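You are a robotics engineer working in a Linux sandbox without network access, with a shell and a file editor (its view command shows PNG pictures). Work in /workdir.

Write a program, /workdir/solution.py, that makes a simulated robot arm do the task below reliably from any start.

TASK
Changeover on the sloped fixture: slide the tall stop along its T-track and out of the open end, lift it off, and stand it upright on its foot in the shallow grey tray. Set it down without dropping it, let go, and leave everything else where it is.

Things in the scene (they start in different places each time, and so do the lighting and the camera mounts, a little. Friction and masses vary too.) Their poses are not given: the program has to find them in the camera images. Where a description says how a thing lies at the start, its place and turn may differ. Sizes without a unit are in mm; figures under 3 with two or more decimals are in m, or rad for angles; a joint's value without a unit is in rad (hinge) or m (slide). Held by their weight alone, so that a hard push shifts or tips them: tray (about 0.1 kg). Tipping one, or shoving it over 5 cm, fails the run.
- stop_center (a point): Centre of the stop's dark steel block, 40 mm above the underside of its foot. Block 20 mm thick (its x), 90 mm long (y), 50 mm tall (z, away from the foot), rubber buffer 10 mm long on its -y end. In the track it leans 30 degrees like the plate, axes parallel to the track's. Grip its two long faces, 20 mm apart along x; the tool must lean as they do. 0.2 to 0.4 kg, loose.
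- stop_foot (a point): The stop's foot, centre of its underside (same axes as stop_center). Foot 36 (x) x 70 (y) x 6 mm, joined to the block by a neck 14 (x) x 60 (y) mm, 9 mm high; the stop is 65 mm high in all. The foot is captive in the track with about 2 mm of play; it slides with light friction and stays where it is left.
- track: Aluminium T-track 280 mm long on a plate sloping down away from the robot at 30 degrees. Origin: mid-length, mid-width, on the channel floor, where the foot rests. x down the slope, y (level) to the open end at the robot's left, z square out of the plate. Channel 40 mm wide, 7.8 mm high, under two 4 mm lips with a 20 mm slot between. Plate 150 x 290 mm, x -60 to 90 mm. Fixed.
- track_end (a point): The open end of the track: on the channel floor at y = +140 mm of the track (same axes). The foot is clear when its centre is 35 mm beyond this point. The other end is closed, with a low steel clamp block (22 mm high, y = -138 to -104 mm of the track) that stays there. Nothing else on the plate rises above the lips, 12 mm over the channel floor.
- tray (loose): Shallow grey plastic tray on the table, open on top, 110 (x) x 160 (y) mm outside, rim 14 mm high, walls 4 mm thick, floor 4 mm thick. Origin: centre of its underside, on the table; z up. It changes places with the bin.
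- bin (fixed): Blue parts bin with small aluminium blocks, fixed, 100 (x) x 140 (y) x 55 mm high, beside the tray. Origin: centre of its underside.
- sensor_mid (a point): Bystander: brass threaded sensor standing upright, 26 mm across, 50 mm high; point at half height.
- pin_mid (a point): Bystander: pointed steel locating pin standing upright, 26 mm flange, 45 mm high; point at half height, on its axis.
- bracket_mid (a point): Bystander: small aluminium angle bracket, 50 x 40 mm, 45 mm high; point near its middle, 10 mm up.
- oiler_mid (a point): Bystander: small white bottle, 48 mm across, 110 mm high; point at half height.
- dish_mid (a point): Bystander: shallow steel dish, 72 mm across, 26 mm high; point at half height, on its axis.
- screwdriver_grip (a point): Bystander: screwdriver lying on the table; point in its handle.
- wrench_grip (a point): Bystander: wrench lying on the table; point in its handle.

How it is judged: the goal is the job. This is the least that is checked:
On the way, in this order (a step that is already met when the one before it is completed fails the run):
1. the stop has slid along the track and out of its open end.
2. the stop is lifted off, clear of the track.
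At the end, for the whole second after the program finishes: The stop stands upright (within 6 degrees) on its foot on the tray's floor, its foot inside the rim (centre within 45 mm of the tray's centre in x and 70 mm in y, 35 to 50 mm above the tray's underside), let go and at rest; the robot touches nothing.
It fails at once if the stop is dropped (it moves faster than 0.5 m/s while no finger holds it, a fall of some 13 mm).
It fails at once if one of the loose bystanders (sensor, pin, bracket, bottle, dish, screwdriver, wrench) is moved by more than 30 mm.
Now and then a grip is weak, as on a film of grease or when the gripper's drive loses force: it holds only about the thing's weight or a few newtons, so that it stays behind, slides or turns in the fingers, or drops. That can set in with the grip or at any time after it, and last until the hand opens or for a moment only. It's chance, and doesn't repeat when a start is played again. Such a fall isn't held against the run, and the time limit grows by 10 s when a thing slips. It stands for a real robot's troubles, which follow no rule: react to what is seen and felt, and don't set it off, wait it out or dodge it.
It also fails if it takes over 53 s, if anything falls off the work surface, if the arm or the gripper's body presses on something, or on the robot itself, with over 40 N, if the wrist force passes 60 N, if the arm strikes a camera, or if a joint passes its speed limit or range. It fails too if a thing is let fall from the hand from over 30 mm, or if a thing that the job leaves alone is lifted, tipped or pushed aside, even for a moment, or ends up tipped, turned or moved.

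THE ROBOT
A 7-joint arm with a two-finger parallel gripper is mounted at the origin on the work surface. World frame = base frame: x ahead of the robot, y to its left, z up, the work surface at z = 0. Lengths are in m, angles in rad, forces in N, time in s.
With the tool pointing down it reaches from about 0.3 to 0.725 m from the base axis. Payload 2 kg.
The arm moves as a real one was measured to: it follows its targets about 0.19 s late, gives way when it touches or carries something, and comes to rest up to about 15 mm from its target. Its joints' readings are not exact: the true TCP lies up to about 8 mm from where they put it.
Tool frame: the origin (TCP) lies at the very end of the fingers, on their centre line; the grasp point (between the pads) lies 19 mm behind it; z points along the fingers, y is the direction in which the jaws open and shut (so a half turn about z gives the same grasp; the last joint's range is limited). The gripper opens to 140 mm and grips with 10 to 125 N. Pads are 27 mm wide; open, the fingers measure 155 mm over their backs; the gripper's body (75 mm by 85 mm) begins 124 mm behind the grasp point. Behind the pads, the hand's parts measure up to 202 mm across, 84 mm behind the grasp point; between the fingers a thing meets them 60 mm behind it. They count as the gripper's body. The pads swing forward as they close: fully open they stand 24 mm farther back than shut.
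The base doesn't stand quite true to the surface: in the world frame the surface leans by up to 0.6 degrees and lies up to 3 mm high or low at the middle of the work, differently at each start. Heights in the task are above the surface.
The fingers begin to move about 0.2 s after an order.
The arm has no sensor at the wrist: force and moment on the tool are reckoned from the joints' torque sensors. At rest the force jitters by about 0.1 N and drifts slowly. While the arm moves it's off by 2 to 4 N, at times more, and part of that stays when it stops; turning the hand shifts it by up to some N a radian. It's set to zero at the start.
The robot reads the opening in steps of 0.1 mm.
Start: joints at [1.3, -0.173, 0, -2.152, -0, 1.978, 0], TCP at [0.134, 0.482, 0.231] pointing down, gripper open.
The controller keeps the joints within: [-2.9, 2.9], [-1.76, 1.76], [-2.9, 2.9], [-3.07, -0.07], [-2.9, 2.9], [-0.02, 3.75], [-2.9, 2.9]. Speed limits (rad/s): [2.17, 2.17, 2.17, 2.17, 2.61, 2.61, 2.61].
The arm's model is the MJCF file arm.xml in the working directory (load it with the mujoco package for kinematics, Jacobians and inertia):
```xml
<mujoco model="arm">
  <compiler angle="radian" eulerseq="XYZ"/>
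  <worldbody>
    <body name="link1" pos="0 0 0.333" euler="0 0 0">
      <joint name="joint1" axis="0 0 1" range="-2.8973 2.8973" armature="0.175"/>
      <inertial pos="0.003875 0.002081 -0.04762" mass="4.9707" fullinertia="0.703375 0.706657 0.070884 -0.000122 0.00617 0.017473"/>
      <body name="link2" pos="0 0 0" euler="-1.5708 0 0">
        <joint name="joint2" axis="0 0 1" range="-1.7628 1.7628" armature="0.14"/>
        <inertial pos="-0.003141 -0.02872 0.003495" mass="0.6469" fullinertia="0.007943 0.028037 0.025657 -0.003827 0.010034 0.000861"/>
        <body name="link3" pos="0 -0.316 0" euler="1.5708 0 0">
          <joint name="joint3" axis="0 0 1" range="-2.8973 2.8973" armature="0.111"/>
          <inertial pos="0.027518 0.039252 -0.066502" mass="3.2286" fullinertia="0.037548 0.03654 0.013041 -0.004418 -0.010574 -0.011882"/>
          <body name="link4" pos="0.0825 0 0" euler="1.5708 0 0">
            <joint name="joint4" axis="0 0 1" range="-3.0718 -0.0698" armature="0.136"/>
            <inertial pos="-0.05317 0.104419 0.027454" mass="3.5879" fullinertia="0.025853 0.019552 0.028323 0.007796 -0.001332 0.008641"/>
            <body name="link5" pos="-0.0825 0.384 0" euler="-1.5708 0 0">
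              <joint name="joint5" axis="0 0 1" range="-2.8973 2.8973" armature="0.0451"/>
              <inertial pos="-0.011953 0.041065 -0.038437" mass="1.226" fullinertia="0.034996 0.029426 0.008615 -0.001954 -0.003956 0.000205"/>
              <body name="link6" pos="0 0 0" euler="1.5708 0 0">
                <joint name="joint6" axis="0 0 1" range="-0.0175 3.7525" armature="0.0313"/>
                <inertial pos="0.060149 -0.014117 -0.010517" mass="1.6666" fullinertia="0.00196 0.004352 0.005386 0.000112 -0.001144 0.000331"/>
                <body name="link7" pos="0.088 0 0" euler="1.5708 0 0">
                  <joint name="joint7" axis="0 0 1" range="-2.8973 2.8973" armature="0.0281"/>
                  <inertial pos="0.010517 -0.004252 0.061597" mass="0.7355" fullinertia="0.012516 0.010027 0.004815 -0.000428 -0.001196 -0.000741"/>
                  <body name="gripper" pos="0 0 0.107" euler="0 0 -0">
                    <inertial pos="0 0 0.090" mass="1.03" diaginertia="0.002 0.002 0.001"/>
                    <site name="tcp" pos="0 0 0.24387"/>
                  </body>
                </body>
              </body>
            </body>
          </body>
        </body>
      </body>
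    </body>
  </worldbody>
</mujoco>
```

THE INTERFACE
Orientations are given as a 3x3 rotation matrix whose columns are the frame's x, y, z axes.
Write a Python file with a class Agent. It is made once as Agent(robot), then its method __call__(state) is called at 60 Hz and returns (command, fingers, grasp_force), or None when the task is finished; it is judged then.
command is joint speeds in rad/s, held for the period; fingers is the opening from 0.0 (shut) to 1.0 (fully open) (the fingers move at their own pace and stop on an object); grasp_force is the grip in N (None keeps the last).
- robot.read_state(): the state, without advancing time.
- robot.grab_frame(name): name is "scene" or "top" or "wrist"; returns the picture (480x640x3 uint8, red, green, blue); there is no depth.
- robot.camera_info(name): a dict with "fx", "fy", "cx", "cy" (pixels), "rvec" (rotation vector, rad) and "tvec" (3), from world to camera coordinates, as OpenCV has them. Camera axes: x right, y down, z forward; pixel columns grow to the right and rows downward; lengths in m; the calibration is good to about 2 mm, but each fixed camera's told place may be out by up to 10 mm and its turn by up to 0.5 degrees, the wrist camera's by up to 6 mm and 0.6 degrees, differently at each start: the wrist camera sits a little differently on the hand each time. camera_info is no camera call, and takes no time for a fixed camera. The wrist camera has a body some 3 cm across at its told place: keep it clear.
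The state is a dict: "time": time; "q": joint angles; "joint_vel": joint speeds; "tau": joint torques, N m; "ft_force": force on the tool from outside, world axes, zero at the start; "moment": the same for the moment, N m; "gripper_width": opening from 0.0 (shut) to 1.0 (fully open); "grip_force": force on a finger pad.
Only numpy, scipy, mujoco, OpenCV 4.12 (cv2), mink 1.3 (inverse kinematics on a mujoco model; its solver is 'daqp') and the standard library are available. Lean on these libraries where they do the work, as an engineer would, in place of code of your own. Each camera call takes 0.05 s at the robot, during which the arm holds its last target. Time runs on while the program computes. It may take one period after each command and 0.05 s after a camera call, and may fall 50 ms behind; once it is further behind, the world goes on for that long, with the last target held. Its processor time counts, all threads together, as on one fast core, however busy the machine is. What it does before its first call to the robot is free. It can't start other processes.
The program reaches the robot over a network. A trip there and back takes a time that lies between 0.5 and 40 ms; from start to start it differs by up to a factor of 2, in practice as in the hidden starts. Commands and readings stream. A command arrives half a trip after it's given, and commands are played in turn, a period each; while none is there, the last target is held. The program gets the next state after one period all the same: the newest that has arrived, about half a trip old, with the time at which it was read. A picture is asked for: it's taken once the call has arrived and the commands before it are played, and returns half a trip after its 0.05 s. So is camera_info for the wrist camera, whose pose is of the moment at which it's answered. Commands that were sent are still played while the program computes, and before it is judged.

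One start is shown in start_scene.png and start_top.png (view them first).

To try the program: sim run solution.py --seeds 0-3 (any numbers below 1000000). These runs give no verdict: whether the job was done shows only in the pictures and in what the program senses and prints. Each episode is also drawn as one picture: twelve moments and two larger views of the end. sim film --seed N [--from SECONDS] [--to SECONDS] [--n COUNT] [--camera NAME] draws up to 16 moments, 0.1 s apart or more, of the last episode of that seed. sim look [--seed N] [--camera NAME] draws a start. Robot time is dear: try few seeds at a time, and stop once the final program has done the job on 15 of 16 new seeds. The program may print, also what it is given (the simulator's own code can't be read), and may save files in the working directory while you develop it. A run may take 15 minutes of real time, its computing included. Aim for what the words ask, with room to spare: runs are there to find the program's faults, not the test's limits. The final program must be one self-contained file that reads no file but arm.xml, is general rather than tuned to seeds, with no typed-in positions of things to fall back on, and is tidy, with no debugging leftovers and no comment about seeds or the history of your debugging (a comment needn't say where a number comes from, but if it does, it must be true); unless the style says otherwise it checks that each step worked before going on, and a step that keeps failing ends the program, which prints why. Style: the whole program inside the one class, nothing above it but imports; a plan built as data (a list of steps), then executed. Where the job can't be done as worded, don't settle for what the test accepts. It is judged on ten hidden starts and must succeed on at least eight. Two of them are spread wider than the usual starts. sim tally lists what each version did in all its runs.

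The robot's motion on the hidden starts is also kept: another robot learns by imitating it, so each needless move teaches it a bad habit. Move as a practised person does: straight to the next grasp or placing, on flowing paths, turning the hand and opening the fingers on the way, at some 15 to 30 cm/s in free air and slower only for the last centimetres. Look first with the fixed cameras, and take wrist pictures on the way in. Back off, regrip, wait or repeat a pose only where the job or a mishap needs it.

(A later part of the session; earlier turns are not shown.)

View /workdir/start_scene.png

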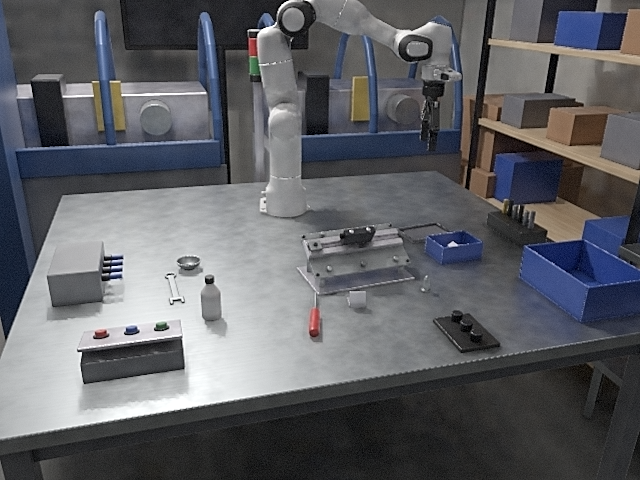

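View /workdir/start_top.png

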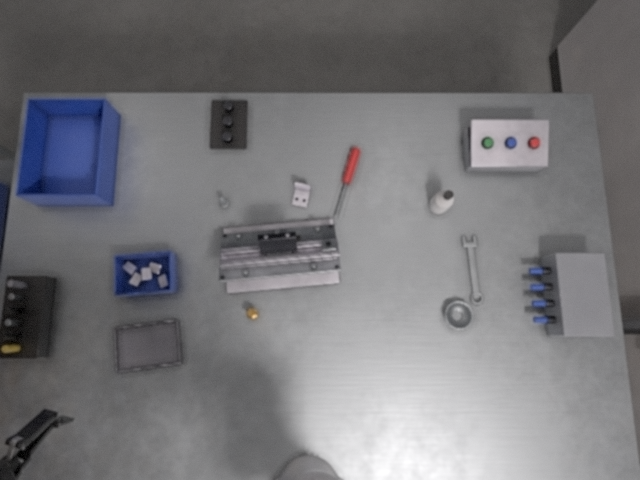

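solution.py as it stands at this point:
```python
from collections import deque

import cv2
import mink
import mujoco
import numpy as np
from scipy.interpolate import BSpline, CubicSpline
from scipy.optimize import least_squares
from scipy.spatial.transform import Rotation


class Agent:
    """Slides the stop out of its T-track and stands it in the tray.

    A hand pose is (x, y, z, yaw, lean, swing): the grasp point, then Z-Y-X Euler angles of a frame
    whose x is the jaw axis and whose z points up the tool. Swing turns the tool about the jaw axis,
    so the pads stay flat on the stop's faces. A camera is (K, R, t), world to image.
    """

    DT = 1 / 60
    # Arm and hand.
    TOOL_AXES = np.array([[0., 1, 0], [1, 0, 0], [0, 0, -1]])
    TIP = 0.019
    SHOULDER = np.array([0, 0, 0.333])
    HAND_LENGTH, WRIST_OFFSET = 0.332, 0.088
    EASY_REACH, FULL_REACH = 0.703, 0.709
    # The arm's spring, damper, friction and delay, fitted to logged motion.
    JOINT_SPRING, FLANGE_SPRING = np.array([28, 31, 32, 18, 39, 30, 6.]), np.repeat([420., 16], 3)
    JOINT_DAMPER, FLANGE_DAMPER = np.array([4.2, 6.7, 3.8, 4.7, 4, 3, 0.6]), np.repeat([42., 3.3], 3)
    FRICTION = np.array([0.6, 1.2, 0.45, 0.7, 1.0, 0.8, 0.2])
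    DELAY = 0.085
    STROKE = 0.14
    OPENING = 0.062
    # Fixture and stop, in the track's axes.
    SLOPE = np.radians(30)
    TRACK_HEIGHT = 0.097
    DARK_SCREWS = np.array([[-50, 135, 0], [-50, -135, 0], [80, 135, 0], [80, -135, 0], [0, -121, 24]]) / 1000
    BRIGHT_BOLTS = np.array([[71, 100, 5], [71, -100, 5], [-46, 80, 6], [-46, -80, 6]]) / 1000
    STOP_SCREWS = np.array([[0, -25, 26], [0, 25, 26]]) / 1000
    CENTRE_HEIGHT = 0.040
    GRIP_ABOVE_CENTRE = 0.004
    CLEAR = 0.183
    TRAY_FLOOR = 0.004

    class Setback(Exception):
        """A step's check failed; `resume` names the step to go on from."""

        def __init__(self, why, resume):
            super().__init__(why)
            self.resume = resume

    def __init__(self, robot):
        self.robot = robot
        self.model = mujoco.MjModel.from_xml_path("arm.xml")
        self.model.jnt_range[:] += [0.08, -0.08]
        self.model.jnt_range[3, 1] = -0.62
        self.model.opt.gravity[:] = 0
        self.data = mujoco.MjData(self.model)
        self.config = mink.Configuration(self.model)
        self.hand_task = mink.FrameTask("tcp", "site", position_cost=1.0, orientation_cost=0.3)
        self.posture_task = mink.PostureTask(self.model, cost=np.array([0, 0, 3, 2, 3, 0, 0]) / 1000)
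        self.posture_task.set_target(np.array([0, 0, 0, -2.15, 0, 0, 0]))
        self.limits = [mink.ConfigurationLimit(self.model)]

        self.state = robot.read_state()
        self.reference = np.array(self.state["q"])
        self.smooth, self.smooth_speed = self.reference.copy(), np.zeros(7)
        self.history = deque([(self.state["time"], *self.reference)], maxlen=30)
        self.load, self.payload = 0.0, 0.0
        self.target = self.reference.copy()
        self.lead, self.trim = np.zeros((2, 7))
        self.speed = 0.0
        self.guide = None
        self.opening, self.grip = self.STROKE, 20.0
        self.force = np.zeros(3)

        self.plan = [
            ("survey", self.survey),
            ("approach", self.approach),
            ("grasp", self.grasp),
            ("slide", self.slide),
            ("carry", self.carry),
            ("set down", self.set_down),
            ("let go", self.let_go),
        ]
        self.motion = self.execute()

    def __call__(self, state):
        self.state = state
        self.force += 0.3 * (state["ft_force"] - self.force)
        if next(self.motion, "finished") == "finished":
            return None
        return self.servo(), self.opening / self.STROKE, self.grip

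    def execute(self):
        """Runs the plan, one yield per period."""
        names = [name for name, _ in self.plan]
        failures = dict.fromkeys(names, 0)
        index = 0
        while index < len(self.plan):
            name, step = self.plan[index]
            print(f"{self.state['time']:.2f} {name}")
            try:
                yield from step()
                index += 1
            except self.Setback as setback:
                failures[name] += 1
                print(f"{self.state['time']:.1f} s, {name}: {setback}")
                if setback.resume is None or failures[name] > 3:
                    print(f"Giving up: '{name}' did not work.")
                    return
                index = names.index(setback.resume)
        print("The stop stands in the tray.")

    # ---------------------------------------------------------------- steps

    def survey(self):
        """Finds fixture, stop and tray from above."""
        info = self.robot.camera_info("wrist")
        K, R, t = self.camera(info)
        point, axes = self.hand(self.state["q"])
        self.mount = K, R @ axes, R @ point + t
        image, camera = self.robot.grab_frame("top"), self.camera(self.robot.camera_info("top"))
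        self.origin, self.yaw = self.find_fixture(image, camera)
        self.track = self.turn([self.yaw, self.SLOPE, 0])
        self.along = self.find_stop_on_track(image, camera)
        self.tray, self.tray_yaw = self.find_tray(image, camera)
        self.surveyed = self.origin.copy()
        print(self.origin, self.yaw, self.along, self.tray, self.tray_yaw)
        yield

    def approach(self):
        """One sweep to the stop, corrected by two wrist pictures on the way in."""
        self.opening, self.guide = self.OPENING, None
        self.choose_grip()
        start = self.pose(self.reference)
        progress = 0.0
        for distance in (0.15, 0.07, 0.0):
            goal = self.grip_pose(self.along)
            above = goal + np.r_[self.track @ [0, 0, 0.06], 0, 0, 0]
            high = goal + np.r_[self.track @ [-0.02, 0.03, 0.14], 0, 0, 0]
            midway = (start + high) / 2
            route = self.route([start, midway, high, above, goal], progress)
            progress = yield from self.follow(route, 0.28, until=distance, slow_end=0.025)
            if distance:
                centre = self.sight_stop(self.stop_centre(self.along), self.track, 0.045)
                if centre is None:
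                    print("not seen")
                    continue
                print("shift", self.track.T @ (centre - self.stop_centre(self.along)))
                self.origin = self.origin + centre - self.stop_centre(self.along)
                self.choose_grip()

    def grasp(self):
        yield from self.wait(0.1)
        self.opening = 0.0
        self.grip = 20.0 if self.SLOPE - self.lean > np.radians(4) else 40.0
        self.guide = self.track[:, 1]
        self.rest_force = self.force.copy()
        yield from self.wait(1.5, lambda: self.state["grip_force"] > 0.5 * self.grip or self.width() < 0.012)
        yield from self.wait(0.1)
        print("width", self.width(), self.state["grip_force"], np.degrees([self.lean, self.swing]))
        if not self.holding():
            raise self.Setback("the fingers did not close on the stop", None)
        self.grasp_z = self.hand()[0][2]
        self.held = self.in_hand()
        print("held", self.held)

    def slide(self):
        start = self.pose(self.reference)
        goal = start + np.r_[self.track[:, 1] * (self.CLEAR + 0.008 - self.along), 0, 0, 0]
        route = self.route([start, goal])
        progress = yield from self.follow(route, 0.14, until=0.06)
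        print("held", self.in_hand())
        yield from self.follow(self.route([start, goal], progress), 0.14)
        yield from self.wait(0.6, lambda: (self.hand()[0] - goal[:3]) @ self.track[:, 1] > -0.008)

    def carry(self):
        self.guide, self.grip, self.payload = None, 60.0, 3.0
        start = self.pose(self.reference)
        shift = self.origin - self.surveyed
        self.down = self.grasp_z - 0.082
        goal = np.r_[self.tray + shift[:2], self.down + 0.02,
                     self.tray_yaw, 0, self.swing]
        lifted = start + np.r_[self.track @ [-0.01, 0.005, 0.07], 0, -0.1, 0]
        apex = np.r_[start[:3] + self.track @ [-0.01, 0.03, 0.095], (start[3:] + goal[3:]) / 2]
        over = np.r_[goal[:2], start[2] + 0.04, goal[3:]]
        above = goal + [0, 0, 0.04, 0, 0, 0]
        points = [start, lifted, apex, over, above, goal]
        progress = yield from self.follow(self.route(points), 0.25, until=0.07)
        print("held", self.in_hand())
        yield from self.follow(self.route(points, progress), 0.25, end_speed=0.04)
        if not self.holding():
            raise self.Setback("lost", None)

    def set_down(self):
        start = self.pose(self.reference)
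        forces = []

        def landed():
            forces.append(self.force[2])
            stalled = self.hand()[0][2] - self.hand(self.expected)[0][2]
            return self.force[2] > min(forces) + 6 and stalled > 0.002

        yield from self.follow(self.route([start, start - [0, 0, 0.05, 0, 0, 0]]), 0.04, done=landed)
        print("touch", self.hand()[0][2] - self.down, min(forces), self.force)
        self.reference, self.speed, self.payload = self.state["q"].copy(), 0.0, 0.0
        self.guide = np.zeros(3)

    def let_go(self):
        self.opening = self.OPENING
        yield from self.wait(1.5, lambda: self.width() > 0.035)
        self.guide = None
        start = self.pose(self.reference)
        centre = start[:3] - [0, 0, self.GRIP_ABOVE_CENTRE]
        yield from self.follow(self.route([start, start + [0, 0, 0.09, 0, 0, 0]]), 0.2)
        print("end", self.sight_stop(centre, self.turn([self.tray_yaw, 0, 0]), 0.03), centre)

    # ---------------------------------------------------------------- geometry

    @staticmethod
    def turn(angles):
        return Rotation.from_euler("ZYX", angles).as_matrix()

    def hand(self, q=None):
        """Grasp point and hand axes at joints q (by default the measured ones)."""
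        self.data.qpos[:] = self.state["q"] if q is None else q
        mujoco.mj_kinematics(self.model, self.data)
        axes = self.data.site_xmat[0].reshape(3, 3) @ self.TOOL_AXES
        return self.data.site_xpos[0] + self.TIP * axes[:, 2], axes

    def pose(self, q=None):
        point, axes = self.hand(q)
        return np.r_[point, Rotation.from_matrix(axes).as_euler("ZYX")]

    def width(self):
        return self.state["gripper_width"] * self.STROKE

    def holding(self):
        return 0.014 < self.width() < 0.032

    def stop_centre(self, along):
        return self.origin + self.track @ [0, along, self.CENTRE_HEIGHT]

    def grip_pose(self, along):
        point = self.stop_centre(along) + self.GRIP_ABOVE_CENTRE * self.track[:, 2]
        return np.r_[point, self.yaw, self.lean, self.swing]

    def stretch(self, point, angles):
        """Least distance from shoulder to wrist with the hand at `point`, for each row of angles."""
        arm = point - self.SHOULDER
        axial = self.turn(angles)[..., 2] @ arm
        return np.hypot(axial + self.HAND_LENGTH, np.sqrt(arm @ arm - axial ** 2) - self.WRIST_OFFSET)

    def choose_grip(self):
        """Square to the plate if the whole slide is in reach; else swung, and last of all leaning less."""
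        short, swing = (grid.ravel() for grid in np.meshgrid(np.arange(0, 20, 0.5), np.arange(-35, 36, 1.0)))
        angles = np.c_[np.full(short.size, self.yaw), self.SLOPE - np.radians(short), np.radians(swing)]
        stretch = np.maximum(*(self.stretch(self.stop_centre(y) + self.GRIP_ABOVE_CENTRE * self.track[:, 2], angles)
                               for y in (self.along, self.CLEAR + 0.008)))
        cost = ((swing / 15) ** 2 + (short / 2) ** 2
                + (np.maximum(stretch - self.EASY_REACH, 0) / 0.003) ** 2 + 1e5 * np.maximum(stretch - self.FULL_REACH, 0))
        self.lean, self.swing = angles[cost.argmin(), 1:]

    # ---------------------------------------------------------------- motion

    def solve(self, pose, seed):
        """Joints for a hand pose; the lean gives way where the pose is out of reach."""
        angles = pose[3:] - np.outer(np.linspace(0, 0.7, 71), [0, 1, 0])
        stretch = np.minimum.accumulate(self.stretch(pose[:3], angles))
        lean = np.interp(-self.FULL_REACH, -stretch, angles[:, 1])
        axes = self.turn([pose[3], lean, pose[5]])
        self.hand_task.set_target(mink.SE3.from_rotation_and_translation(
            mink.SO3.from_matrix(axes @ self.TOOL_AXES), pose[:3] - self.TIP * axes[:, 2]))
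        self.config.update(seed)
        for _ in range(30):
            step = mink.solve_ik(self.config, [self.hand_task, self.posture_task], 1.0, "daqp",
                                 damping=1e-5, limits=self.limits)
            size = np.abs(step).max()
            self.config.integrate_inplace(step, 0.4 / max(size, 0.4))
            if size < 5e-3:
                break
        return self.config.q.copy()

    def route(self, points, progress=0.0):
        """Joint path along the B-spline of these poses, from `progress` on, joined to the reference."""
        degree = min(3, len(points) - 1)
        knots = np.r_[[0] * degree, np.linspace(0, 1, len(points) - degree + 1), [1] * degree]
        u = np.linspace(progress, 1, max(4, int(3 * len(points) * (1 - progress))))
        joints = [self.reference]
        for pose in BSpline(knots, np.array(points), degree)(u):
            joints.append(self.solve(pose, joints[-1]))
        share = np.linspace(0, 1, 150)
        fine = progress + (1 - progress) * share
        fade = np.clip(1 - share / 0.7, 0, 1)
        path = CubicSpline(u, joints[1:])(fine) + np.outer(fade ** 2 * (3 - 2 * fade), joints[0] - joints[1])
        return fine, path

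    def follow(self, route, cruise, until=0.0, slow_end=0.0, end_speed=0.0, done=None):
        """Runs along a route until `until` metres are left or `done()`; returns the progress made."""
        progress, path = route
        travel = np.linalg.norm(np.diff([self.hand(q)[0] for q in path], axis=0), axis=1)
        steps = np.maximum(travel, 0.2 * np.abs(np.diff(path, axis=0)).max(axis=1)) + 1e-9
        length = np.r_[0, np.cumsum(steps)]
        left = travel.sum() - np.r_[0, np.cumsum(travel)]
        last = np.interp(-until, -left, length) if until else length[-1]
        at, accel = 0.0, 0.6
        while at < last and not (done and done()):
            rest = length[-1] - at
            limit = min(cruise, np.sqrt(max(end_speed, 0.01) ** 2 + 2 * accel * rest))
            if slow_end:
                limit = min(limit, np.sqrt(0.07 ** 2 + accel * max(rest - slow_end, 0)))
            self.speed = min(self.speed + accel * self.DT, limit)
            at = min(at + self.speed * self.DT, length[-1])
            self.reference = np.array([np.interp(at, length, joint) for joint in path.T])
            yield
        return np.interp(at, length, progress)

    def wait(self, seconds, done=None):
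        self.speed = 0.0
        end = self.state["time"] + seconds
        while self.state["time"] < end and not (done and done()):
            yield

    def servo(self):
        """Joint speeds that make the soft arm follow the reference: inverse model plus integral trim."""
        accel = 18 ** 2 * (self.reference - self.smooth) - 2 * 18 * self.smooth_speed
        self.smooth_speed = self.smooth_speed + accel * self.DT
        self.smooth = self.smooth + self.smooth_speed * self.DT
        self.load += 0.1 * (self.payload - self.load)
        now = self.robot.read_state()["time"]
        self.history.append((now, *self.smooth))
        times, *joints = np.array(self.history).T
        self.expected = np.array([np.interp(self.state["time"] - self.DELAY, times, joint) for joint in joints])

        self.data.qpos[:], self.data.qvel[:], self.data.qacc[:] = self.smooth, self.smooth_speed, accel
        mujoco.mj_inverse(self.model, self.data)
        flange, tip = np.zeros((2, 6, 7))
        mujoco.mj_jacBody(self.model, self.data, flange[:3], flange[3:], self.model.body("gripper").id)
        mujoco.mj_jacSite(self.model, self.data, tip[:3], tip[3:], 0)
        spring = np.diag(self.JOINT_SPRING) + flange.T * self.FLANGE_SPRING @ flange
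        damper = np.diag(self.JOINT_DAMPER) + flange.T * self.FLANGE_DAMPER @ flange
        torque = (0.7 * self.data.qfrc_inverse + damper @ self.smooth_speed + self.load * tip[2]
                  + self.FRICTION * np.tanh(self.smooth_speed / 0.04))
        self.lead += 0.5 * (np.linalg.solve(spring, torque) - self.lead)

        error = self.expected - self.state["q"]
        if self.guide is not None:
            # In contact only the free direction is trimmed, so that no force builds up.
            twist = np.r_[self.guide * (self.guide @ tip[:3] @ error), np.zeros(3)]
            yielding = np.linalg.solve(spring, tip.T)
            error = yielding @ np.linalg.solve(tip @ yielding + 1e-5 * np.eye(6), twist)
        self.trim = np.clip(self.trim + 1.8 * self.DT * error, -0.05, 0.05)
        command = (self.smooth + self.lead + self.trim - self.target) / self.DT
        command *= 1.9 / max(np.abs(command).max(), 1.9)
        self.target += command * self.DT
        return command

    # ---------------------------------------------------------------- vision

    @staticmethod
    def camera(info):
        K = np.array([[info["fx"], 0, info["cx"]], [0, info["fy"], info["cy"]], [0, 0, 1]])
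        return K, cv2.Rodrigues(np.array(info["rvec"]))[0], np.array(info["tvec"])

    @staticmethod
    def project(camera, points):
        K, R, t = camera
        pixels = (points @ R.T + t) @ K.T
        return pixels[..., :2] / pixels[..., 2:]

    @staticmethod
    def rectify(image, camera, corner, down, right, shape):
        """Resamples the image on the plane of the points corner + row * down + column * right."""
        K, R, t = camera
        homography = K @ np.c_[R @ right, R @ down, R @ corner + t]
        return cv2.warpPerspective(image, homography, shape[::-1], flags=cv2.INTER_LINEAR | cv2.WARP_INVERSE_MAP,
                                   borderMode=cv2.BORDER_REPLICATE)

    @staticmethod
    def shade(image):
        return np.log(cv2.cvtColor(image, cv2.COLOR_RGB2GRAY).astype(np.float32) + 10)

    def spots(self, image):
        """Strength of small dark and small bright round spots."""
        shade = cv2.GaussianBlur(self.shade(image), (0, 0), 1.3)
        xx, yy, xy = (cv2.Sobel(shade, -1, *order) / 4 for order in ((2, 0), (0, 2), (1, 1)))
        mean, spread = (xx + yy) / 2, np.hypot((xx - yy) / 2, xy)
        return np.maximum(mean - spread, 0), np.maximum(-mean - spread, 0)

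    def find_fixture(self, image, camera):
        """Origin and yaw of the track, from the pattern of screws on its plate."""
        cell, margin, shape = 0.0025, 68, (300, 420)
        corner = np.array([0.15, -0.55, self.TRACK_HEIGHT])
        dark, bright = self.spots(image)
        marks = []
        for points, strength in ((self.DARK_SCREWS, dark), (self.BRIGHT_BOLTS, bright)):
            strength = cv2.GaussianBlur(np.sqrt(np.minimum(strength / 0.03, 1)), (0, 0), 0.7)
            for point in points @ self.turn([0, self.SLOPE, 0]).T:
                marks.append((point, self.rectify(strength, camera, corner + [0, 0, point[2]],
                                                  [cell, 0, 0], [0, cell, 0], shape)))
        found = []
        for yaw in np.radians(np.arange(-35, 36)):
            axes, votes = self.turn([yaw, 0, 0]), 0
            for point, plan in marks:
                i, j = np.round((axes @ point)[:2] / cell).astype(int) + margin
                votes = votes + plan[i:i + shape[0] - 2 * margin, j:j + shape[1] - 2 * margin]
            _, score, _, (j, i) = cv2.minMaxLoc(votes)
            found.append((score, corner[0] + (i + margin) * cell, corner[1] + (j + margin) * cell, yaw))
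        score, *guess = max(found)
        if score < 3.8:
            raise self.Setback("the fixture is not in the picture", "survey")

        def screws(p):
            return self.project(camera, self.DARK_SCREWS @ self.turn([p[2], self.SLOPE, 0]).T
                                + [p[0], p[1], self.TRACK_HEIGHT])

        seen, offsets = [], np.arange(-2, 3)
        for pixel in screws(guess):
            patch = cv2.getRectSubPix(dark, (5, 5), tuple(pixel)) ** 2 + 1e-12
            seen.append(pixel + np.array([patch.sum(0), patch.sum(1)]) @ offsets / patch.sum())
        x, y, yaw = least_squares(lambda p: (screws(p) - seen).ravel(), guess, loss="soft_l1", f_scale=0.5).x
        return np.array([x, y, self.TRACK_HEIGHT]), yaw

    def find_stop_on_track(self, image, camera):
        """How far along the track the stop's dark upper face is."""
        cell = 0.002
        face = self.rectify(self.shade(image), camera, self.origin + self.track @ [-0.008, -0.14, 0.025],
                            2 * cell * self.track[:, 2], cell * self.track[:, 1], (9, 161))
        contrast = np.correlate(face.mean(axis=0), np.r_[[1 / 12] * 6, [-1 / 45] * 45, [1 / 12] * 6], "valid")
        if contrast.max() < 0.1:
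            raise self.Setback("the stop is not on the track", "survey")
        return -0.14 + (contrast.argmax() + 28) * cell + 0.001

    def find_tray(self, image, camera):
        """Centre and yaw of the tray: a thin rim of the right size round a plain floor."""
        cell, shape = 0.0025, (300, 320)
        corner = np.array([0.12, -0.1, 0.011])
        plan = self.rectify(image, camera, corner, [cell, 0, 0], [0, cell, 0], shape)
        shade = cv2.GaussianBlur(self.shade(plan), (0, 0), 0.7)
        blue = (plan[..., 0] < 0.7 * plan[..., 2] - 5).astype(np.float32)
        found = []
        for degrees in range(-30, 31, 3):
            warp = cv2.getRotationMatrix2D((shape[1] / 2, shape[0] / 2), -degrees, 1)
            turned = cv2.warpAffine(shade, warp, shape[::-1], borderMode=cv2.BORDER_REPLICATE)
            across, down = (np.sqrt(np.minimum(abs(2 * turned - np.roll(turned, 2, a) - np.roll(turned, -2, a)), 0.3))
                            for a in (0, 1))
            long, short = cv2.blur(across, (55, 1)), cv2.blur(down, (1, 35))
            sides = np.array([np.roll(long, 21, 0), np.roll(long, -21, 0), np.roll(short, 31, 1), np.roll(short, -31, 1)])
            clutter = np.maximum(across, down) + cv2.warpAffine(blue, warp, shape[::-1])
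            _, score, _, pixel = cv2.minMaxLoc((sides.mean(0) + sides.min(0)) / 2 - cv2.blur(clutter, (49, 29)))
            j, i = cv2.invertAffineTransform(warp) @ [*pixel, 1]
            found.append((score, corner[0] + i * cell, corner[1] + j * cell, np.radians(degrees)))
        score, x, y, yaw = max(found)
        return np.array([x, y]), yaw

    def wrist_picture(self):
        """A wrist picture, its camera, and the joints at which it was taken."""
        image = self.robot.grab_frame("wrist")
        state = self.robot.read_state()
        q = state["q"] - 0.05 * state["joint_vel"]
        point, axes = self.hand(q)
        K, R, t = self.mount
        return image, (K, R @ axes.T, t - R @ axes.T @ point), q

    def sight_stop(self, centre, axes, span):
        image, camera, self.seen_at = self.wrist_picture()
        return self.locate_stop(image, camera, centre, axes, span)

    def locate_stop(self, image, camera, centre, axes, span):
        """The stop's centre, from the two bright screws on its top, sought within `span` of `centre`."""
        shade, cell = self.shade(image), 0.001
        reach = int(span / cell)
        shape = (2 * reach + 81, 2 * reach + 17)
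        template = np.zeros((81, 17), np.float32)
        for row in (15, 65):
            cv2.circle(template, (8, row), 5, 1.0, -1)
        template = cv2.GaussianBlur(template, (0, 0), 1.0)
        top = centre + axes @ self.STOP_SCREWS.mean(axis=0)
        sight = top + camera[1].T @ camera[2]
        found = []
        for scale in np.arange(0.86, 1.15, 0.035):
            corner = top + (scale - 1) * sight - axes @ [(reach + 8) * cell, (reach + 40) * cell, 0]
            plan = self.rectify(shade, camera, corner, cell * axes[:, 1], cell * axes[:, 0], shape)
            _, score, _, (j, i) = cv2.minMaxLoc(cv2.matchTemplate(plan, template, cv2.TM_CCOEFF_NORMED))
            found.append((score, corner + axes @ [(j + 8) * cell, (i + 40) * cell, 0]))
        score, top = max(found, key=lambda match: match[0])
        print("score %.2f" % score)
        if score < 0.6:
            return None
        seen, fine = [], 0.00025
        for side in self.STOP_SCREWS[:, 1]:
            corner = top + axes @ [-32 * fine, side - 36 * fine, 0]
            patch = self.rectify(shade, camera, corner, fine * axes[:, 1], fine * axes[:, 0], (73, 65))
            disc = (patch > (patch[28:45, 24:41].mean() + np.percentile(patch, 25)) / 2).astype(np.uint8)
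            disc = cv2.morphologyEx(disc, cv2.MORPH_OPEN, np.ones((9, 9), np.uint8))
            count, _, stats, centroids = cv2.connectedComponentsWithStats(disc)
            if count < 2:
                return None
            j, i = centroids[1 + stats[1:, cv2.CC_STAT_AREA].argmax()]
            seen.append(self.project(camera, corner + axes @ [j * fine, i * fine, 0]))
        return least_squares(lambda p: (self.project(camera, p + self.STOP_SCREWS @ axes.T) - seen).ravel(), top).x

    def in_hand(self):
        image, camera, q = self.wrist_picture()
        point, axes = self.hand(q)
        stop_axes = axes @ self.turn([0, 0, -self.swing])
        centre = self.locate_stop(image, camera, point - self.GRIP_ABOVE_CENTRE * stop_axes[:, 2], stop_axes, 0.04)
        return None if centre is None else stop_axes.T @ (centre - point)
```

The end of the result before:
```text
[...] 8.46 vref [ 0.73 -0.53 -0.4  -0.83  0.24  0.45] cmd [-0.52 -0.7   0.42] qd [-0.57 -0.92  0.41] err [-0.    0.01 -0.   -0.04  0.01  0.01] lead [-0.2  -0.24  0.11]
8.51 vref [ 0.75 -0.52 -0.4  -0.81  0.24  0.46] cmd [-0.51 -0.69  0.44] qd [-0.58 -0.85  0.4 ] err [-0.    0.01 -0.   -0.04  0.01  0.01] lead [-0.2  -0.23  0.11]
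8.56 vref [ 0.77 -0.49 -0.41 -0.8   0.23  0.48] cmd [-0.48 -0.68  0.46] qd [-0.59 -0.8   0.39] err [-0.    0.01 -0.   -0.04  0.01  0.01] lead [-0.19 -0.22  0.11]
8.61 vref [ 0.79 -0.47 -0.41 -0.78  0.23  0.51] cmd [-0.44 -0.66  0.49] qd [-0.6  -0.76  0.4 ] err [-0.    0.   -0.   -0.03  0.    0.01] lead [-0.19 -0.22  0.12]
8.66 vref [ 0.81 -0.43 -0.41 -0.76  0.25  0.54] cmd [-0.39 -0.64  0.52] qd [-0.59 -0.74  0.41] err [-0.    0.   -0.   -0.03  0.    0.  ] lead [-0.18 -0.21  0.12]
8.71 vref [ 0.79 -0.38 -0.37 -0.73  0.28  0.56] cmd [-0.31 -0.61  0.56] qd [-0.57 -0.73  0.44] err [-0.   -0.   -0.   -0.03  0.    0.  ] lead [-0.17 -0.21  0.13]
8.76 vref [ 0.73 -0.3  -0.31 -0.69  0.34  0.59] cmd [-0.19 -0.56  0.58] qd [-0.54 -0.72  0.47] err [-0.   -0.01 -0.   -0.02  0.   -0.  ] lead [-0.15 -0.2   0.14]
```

```bash
cd /workdir; cat > dev/ed.py <<'E'
s=open('/workdir/solution.py').read()
def rep(a,b):
    global s
    assert s.count(a)==1,(s.count(a),a)
    s=s.replace(a,b);save()
def between(a,b,new):
    global s
    i=s.index(a);j=s.index(b,i) if b else len(s);s=s[:i]+new+s[j:];save()
def save(): open('/workdir/solution.py','w').write(s)
E
python - <<'E'
import sys;sys.path.insert(0,'dev')
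from ed import *
between("    def route(self","    def wait(",'''    def route(self, poses, progress=0.0):
        """Joint path: the B-spline over these poses, from `progress` on, joined to the reference."""
        joints = [self.reference]
        for pose in poses:
            joints.append(self.solve(pose, joints[-1]))
        degree = min(3, len(poses) - 1)
        knots = np.r_[[0] * degree, np.linspace(0, 1, len(poses) - degree + 1), [1] * degree]
        share = np.linspace(0, 1, 150)
        progress = progress + (1 - progress) * share
        path = BSpline(knots, np.array(joints[1:]), degree)(progress)
        fade = np.clip(1 - share / 0.7, 0, 1)
        return progress, path + np.outer(fade ** 2 * (3 - 2 * fade), self.reference - path[0])

    def follow(self, route, cruise, until=0.0, slow_end=0.0, end_speed=0.01, done=None):
        """Runs along a route until `until` metres are left or `done()`; returns the progress made."""
        progress, path = route
        travel = np.linalg.norm(np.diff([self.hand(q)[0] for q in path], axis=0), axis=1)
        left = travel.sum() - np.r_[0, np.cumsum(travel)]
        steps = np.maximum(travel, 0.22 * np.abs(np.diff(path, axis=0)).max(axis=1)) + 1e-9
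        length = np.r_[0, np.cumsum(steps)]
        bend = np.abs(np.gradient(np.gradient(path, length, axis=0), length, axis=0)).max(axis=1)
        limit = np.minimum(cruise, np.sqrt(2.5 / (bend + 1e-6)))
        limit[left < slow_end] = np.minimum(limit[left < slow_end], 0.07)
        limit[-1] = end_speed
        braking = np.minimum.accumulate((limit ** 2 + 2 * self.ACCEL * length)[::-1])[::-1] - 2 * self.ACCEL * length
        at, last = 0.0, np.interp(-until, -left, length) if until else length[-1]
        while at < last and not (done and done()):
            self.speed = min(self.speed + self.ACCEL * self.DT, np.sqrt(np.interp(at, length, braking)))
            at = min(at + self.speed * self.DT, length[-1])
            self.reference = np.array([np.interp(at, length, joint) for joint in path.T])
            yield
        return np.interp(at, length, progress)

''')
rep("    DELAY = 0.085\n","    DELAY = 0.085\n    ACCEL = 0.5\n")
rep("BSpline, CubicSpline","BSpline")
between("    def locate_stop(","    def in_hand",'''    def locate_stop(self, image, camera, centre, axes, span, tilts=False):
        """The stop's centre and its tilt about its x axis, from the two bright screws on its top.

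        They are sought within `span` of where `centre` and `axes` put them; None if they are not there.
        """
        def relief(plan):
            # Glare on the brushed top runs lengthwise, so only changes along it count.
            plan = cv2.GaussianBlur(plan, (0, 0), 0.7)
            return np.tanh((plan - cv2.blur(plan, (1, 21))) / 0.12)

        shade, cell = self.shade(image), 0.001
        reach = int(span / cell)
        template = np.zeros((77, 15), np.float32)
        for row in (13, 63):
            cv2.circle(template, (7, row), 5, 0.5, -1)
        template = relief(template)
        eye = -camera[1].T @ camera[2]
        rise = axes @ self.STOP_SCREWS.mean(axis=0)
        found = []
        for scale in np.arange(0.86, 1.2, 0.03):
            corner = eye + scale * (centre + rise - eye) - axes @ [(reach + 7) * cell, (reach + 38) * cell, 0]
            plan = self.rectify(shade, camera, corner, cell * axes[:, 1], cell * axes[:, 0],
                                (2 * reach + 77, 2 * reach + 15))
            _, score, _, (j, i) = cv2.minMaxLoc(cv2.matchTemplate(relief(plan), template, cv2.TM_CCOEFF_NORMED))
            found.append((score, corner + axes @ [(j + 7) * cell, (i + 38) * cell, 0] - rise))
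        score, centre = max(found, key=lambda match: match[0])

        # The screws' outlines, found along spokes, fix the pose.
        angles, radii = np.linspace(0, 2 * np.pi, 24, endpoint=False), np.arange(3, 7.6, 0.25) / 1000
        spokes = np.tile(np.c_[np.cos(angles), np.sin(angles), 0 * angles], (2, 1))
        hubs = np.repeat(self.STOP_SCREWS, len(angles), axis=0)
        pixels = self.project(camera, centre + (hubs[:, None] + spokes[:, None] * radii[:, None]) @ axes.T)
        profile = cv2.remap(shade, pixels.astype(np.float32), None, cv2.INTER_CUBIC)
        edge = radii[2 + (profile[:, :-4] + profile[:, 1:-3] - profile[:, 3:-1] - profile[:, 4:]).argmax(axis=1)]
        rays = centre + (hubs + spokes * edge[:, None]) @ axes.T - eye

        def misfit(p):
            tilted = axes @ self.turn([0, 0, p[3]])
            origin, directions = (eye - p[:3]) @ tilted - hubs, rays @ tilted
            hits = origin - directions * (origin[:, 2] / directions[:, 2])[:, None]
            return np.r_[np.linalg.norm(hits, axis=1) - self.SCREW_RADIUS, p[3] * (0.0005 if tilts else 0.05)]

        fit = least_squares(misfit, np.r_[centre, 0], loss="cauchy", f_scale=0.0002,
                            x_scale=[1, 1, 1, 10], max_nfev=20, ftol=1e-4)
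        outlined = (np.abs(fit.fun[:-1]) < 0.0004).reshape(2, -1).mean(axis=1)
        print("score %.2f" % score, outlined)
        if score < 0.5 or outlined.min() < 0.25 or outlined.mean() < 0.5:
            return None
        return fit.x

''')
rep("    CENTRE_HEIGHT = 0.040\n","    SCREW_RADIUS = 0.005\n    CENTRE_HEIGHT = 0.040\n")
E
cat > dev/vt.py <<'E'
import sys,pickle,glob,time,numpy as np
sys.path.insert(0,'.');np.set_printoptions(precision=2,suppress=True,linewidth=200)
import solution
class R:
    def read_state(s): return {'q':np.zeros(7),'time':0}
a=solution.Agent(R());a.SCREW_RADIUS=float(sys.argv[1])
for f in sorted(glob.glob('data/old/run*')+glob.glob('data/run*')):
    d=pickle.load(open(f,'rb'));v=d['v'];print(f)
    P=[p for p in d['pics'][:-3] if p['name']=='wrist']
    for k,p in enumerate(P[:6]):
        q=p['b']['q']-.05*p['b']['joint_vel'];pt,ax=a.hand(q);K,Rm,t=v['mount'];cam=(K,Rm@ax.T,t-Rm@ax.T@pt)
        if k<2: A=v['track'];c=v['origin']+A@[0,v['along'],.04]
        elif k<5: A=ax@a.turn([0,0,-v['swing']]);c=pt-.004*A[:,2]
        else: A=a.turn([v['tray_yaw'],0,0]);c=np.r_[pt[:2],.046]
        t0=time.process_time();r=a.locate_stop(p['im'],cam,c,A,.04,tilts=2<=k<5);t0=time.process_time()-t0
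        print('      ',k,None if r is None else (A.T@(r[:3]-c)*1e3,np.degrees(r[3:])),'%.0fms'%(t0*1e3))
E
python dev/vt.py .005 | paste -s -d'\0' | sed 's/score/\n/g;s/data/\ndata/g'
```

```text

data/old/run_0.525_0.013.pkl
 0.87 [0.62 0.54]       0 (array([-11.08,   6.97,  11.92]), array([-0.12])) 22ms
 0.91 [0.62 0.58]       1 (array([-8.54,  7.  , 10.46]), array([0.09])) 20ms
 0.73 [0.75 0.67]       2 (array([ 3.06, 13.11, -9.57]), array([3.69])) 24ms
 0.76 [1.   0.38]       3 (array([ 2.31,  7.33, -4.22]), array([0.54])) 23ms
 0.76 [0.96 0.71]       4 (array([ 2.87,  9.72, -7.37]), array([3.07])) 26ms
 0.93 [1.   0.75]       5 (array([5.51, 0.23, 1.89]), array([2.37])) 30ms
data/old/run_0.547_-0.148.pkl
 0.95 [1.   0.96]       0 (array([-1.31,  7.59, -8.16]), array([1.43])) 23ms
 0.82 [0.96 1.  ]       1 (array([ -1.81,  11.36, -11.73]), array([3.47])) 27ms
 0.66 [0.71 0.67]       2 (array([ 1.74,  8.46, -9.62]), array([0.57])) 23ms
 0.67 [0.92 0.62]       3 (array([  1.89,   9.3 , -10.75]), array([1.45])) 20ms
 0.62 [0.29 0.42]       4 None 19ms
 0.93 [1.   0.92]       5 (array([5.48, 3.05, 9.11]), array([-0.08])) 22ms
data/old/run_0.614_-0.056.pkl
 0.87 [0.54 0.62]       0 (array([-9.57, 10.73,  5.25]), array([0.02])) 22ms
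 0.88 [0.62 0.54]       1 (array([-5.4 ,  9.6 ,  1.93]), array([0.06])) 25ms
 0.86 [1.   0.83]       2 (array([-1.9 , 14.8 ,  0.72]), array([0.89])) 19ms
 0.87 [1.   0.88]       3 (array([-1.74, 13.85,  2.17]), array([1.62])) 28ms
 0.80 [1.   0.75]       4 (array([-2.  , 14.03,  1.1 ]), array([1.01])) 17ms
 0.92 [0.83 0.46]       5 (array([3.66, 8.12, 5.16]), array([-0.1])) 23ms
data/run_0.444_-0.024.pkl
 0.92 [1. 1.]       0 (array([-1.11,  0.37,  2.69]), array([1.34])) 22ms
 0.92 [1. 1.]       1 (array([ 0.4,  1.6, -2. ]), array([3.08])) 24ms
 0.71 [0.75 0.83]       2 (array([ 0.46,  0.15, -2.91]), array([0.75])) 24ms
 0.63 [0.71 0.83]       3 (array([ 0.46,  0.16, -2.93]), array([0.73])) 19ms
 0.71 [0.88 0.92]       4 (array([ 0.43, -1.85, -0.38]), array([-1.14])) 18ms
 0.89 [0.88 0.88]       5 (array([ 0.23, -1.95,  5.8 ]), array([0.07])) 13ms
data/run_0.608_-0.018.pkl
 0.85 [0.58 0.62]       0 (array([-2.99, -3.21,  4.  ]), array([0.08])) 20ms
 0.87 [0.62 0.58]       1 (array([-0.85, -1.86,  3.29]), array([0.03])) 25ms
 0.88 [1.   0.75]       2 (array([-0.86, -0.28,  3.46]), array([-0.39])) 20ms
 0.86 [1.   0.83]       3 (array([-0.72, -0.  ,  3.17]), array([-0.38])) 26ms
 0.66 [1.   0.88]       4 (array([ 0.4 , 12.43, -5.9 ]), array([2.65])) 17ms
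 0.79 [1. 1.]       5 (array([ -0.14,  13.66, -10.34]), array([5.72])) 19ms
data/run_0.615_-0.081.pkl
 0.81 [0.88 0.54]       0 (array([-1.99, -1.13,  0.18]), array([0.46])) 18ms
 0.91 [0.75 0.58]       1 (array([-0.22,  0.12,  0.76]), array([0.78])) 19ms
 0.87 [1.   0.75]       2 (array([ 0.82, -0.48,  1.52]), array([0.13])) 20ms
 0.85 [0.96 0.79]       3 (array([ 0.2 , -6.06,  8.02]), array([-0.41])) 19ms
 0.78 [1.   0.75]       4 (array([-0.84,  0.81, -1.15]), array([2.36])) 22ms
 0.85 [1. 1.]       5 (array([-1.43,  3.26, -4.95]), array([4.77])) 17ms
data/run_0.636_-0.069.pkl
 0.74 [0.58 0.58]       0 (array([-1.39, -2.6 ,  1.85]), array([-0.01])) 21ms
 0.93 [0.83 0.71]       1 (array([-0.73, -1.41,  1.84]), array([0.01])) 22ms
 0.91 [0.71 0.54]       2 (array([ 4.07,  7.28, -5.75]), array([1.35])) 19ms
 0.91 [0.67 0.5 ]       3 (array([ 3.01, -0.9 , -1.23]), array([1.1])) 23ms
 0.88 [1.   0.46]       4 (array([-0.32, -9.34,  3.51]), array([-3.47])) 38ms
 0.93 [0.75 0.46]       5 (array([ 0.61, -6.24, -1.56]), array([-0.02])) 16ms
```

```bash
cd /workdir; python - <<'E'
import sys;sys.path.insert(0,'dev')
from ed import *
between("        # The screws' outlines","    def in_hand",'''        if score < 0.5:
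            return None

        # The screws' outlines, found along spokes, fix the pose.
        angles = np.linspace(0, 2 * np.pi, 32, endpoint=False)
        spokes = np.tile(np.c_[np.cos(angles), np.sin(angles), 0 * angles], (2, 1))
        hubs = np.repeat(self.STOP_SCREWS, len(angles), axis=0)
        grey = cv2.cvtColor(image, cv2.COLOR_RGB2GRAY).astype(np.float32)

        def frame(p):
            return axes @ self.turn([0, 0, p[3]]) if tilts else axes

        def misfit(p, rays):
            origin, directions = (eye - p[:3]) @ frame(p) - hubs, rays @ frame(p)
            hits = origin - directions * (origin[:, 2] / directions[:, 2])[:, None]
            return np.linalg.norm(hits, axis=1) - self.SCREW_RADIUS

        pose = np.r_[centre, 0] if tilts else centre
        for band, tolerance in ((0.0025, 0.0005), (0.0015, 0.00015)):
            radii = self.SCREW_RADIUS + np.linspace(-band, band, 41)
            points = pose[:3] + (hubs[:, None] + spokes[:, None] * radii[:, None]) @ frame(pose).T
            profile = cv2.remap(grey, self.project(camera, points).astype(np.float32), None, cv2.INTER_CUBIC)
            edges = 4 + (profile[:, :-8] - profile[:, 8:]).argmax(axis=1)
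            fit = least_squares(misfit, pose, args=(points[np.arange(len(edges)), edges] - eye,), loss="cauchy",
                                f_scale=tolerance, x_scale="jac", max_nfev=15, ftol=1e-4, gtol=None)
            pose = fit.x
        outlined = (np.abs(fit.fun) < 0.0003).reshape(2, -1).mean(axis=1)
        print("score %.2f" % score, outlined)
        return pose if outlined.min() > 0.25 and outlined.mean() > 0.5 else None

''')
E
for r in .0049 .005; do python dev/vt.py $r | paste -s -d'\0' | sed 's/score/\n/g;s/data/\ndata/g;s/array//g' > /tmp/o$r; done; paste /tmp/o.0049 /tmp/o.005
```

```text
	
data/old/run_0.525_0.013.pkl	data/old/run_0.525_0.013.pkl
 0.87 [0.53 0.53]       0 (([-11.09,   7.  ,  11.97]), ([], dtype=float64)) 29ms	 0.87 [0.56 0.56]       0 (([-10.63,   6.87,  11.04]), ([], dtype=float64)) 31ms
 0.91 [0.62 0.47]       1 (([-8.48,  7.11,  9.93]), ([], dtype=float64)) 20ms	 0.91 [0.69 0.44]       1 (([-8.48,  7.24,  9.41]), ([], dtype=float64)) 22ms
 0.73 [0.56 0.59]       2 (([ 3.11, 13.13, -9.45]), ([3.91])) 26ms	 0.73 [0.84 0.59]       2 (([ 2.91, 12.75, -9.03]), ([3.42])) 26ms
 0.76 [0.69 0.56]       3 (([ 3.01, 10.26, -7.78]), ([3.61])) 25ms	 0.76 [0.97 0.66]       3 (([ 2.95, 10.59, -8.36]), ([3.82])) 25ms
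 0.76 [0.84 0.59]       4 (([ 2.84,  9.99, -7.48]), ([3.7])) 26ms	 0.76 [1.   0.66]       4 (([ 2.9 , 10.68, -8.49]), ([4.18])) 24ms
 0.93 [0.94 0.5 ]       5 (([ 5.07, -1.94,  4.85]), ([], dtype=float64)) 21ms	 0.93 [0.94 0.59]       5 (([ 5.34, -1.39,  3.01]), ([], dtype=float64)) 21ms
data/old/run_0.547_-0.148.pkl	data/old/run_0.547_-0.148.pkl
 0.95 [1.   0.38]       0 (([-1.32,  7.02, -8.49]), ([], dtype=float64)) 21ms	 0.95 [0.47 1.  ]       0 (([-0.9 ,  6.95, -8.57]), ([], dtype=float64)) 23ms
 0.82 [0.97 0.41]       1 (([-2.56,  9.43, -9.27]), ([], dtype=float64)) 22ms	 0.82 [0.69 0.69]       1 (([-2.3 ,  9.49, -9.53]), ([], dtype=float64)) 22ms
 0.66 [0.97 0.66]       2 (([  2.19,  10.28, -12.3 ]), ([1.86])) 31ms	 0.66 [0.5  0.72]       2 (([  1.71,   8.78, -10.23]), ([0.5])) 31ms
 0.67 [1.  0.5]       3 (([  2.42,  11.3 , -13.61]), ([3.04])) 28ms	 0.67 [0.62 0.62]       3 (([  1.67,   8.74, -10.05]), ([0.81])) 28ms
 0.62 [0.31 0.47]       4 None 32ms	 0.62 [0.38 0.31]       4 None 31ms
 0.93 [1.   0.66]       5 (([5.49, 2.96, 9.57]), ([], dtype=float64)) 20ms	 0.93 [1.   0.94]       5 (([5.53, 3.14, 8.8 ]), ([], dtype=float64)) 24ms
data/old/run_0.614_-0.056.pkl	data/old/run_0.614_-0.056.pkl
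 0.87 [0.62 0.56]       0 (([-9.  , 10.57,  4.38]), ([], dtype=float64)) 21ms	 0.87 [0.62 0.56]       0 (([-8.63, 10.54,  3.61]), ([], dtype=float64)) 24ms
 0.88 [0.53 0.44]       1 None 22ms	 0.88 [0.59 0.66]       1 (([-5.08,  8.74,  2.77]), ([], dtype=float64)) 24ms
 0.86 [0.84 0.66]       2 (([-1.92, 14.32,  1.55]), ([0.55])) 22ms	 0.86 [0.94 0.84]       2 (([-1.82, 15.19, -0.1 ]), ([1.19])) 29ms
 0.87 [1.   0.66]       3 (([-1.72, 13.69,  2.14]), ([1.27])) 23ms	 0.87 [0.97 0.72]       3 (([-1.59, 14.77,  0.58]), ([2.42])) 26ms
 0.80 [1.   0.75]       4 (([-2.  , 13.98,  1.19]), ([1.06])) 26ms	 0.80 [1.   0.78]       4 (([-1.91, 14.85,  0.07]), ([2.04])) 29ms
 0.92 [1.   0.19]       5 None 24ms	 0.92 [0.22 1.  ]       5 None 23ms
data/run_0.444_-0.024.pkl	data/run_0.444_-0.024.pkl
 0.92 [0.69 0.66]       0 (([-0.9 , -0.2 ,  2.23]), ([], dtype=float64)) 26ms	 0.92 [1.   0.62]       0 (([-0.8 , -0.22,  1.76]), ([], dtype=float64)) 27ms
 0.92 [1.   0.47]       1 (([-0.15, -0.09,  0.53]), ([], dtype=float64)) 22ms	 0.92 [0.94 0.69]       1 (([-0.03, -0.08,  0.25]), ([], dtype=float64)) 24ms
 0.71 [0.78 0.94]       2 (([ 0.51, -0.06, -2.65]), ([0.48])) 25ms	 0.71 [0.69 0.94]       2 (([ 0.61,  0.77, -3.94]), ([1.13])) 28ms
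 0.63 [0.78 0.94]       3 (([ 0.56,  0.26, -3.13]), ([0.75])) 24ms	 0.63 [0.62 0.94]       3 (([ 0.62,  0.74, -3.96]), ([1.03])) 27ms
 0.71 [0.97 1.  ]       4 (([ 0.49, -1.45, -0.93]), ([-0.7])) 30ms	 0.71 [0.81 0.91]       4 (([ 0.68, -0.12, -2.91]), ([0.54])) 22ms
 0.89 [0.5  0.91]       5 (([ 0.31, -2.08,  6.26]), ([], dtype=float64)) 25ms	 0.89 [0.66 0.88]       5 (([ 0.3 , -1.96,  5.87]), ([], dtype=float64)) 21ms
data/run_0.608_-0.018.pkl	data/run_0.608_-0.018.pkl
 0.85 [0.66 0.56]       0 (([-2.91, -3.19,  3.94]), ([], dtype=float64)) 23ms	 0.85 [0.59 0.59]       0 (([-2.38, -2.87,  3.02]), ([], dtype=float64)) 26ms
 0.87 [0.5  0.44]       1 None 22ms	 0.87 [0.56 0.53]       1 (([-0.57, -1.76,  2.85]), ([], dtype=float64)) 19ms
 0.88 [0.97 0.56]       2 (([-0.85, -0.2 ,  3.48]), ([-0.24])) 28ms	 0.88 [1.   0.69]       2 (([-0.46,  3.49,  0.73]), ([0.57])) 24ms
 0.86 [0.94 0.59]       3 (([-0.73,  0.18,  3.06]), ([-0.28])) 25ms	 0.86 [0.97 0.78]       3 (([-0.41,  3.15,  0.85]), ([0.33])) 25ms
 0.66 [0.97 0.78]       4 (([ 0.2 ,  9.95, -4.11]), ([2.08])) 35ms	 0.66 [0.97 0.72]       4 (([ 0.51, 13.07, -6.33]), ([2.89])) 31ms
 0.79 [0.69 0.88]       5 (([-1.18,  0.01,  4.27]), ([], dtype=float64)) 22ms	 0.79 [0.62 0.78]       5 (([-1.15, -0.26,  4.61]), ([], dtype=float64)) 22ms
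data/run_0.615_-0.081.pkl	data/run_0.615_-0.081.pkl
 0.81 [0.88 0.44]       0 (([-2.19, -1.33,  0.47]), ([], dtype=float64)) 23ms	 0.81 [0.94 0.41]       0 (([-2.22, -1.31,  0.41]), ([], dtype=float64)) 22ms
 0.91 [0.59 0.53]       1 (([-0.29, -0.18,  0.91]), ([], dtype=float64)) 22ms	 0.91 [0.88 0.5 ]       1 (([-0.47, -0.22,  1.1 ]), ([], dtype=float64)) 22ms
 0.87 [0.91 0.66]       2 (([ 0.81, -0.77,  1.88]), ([-0.11])) 27ms	 0.87 [0.94 0.72]       2 (([ 1.07,  0.96, -0.35]), ([0.91])) 27ms
 0.85 [0.94 0.69]       3 (([ 0.23, -5.74,  7.74]), ([-0.11])) 27ms	 0.85 [0.97 0.69]       3 (([ 0.87, -2.56,  3.29]), ([1.72])) 25ms
 0.78 [1.   0.78]       4 (([-0.88,  0.64, -1.  ]), ([2.23])) 23ms	 0.78 [1.   0.78]       4 (([-0.7 ,  2.17, -2.86]), ([3.24])) 26ms
 0.85 [0.88 0.94]       5 (([-1.89, -1.85,  2.62]), ([], dtype=float64)) 25ms	 0.85 [0.75 0.88]       5 (([-1.83, -1.57,  2.08]), ([], dtype=float64)) 18ms
data/run_0.636_-0.069.pkl	data/run_0.636_-0.069.pkl
 0.74 [0.62 0.47]       0 (([-1.59, -2.7 ,  2.11]), ([], dtype=float64)) 26ms	 0.74 [0.69 0.62]       0 (([-1.44, -2.72,  1.92]), ([], dtype=float64)) 23ms
 0.93 [0.66 0.59]       1 (([-0.75, -1.51,  1.88]), ([], dtype=float64)) 23ms	 0.93 [0.84 0.78]       1 (([-0.34, -0.78,  1.02]), ([], dtype=float64)) 19ms
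 0.91 [0.59 0.5 ]       2 (([ 4.16,  7.38, -5.82]), ([1.47])) 35ms	 0.91 [0.59 0.5 ]       2 (([ 4.48, 10.29, -7.45]), ([1.9])) 31ms
 0.91 [0.59 0.38]       3 None 36ms	 0.91 [0.59 0.47]       3 (([ 3.43,  2.23, -3.05]), ([1.64])) 26ms
 0.88 [0.88 0.41]       4 (([-0.17, -8.15,  2.69]), ([-3.45])) 25ms	 0.88 [0.94 0.44]       4 (([ 0.2 , -4.58,  0.61]), ([-2.92])) 27ms
 0.93 [0.56 0.44]       5 None 23ms	 0.93 [0.75 0.38]       5 (([ 0.63, -5.92, -1.75]), ([], dtype=float64)) 20ms
```

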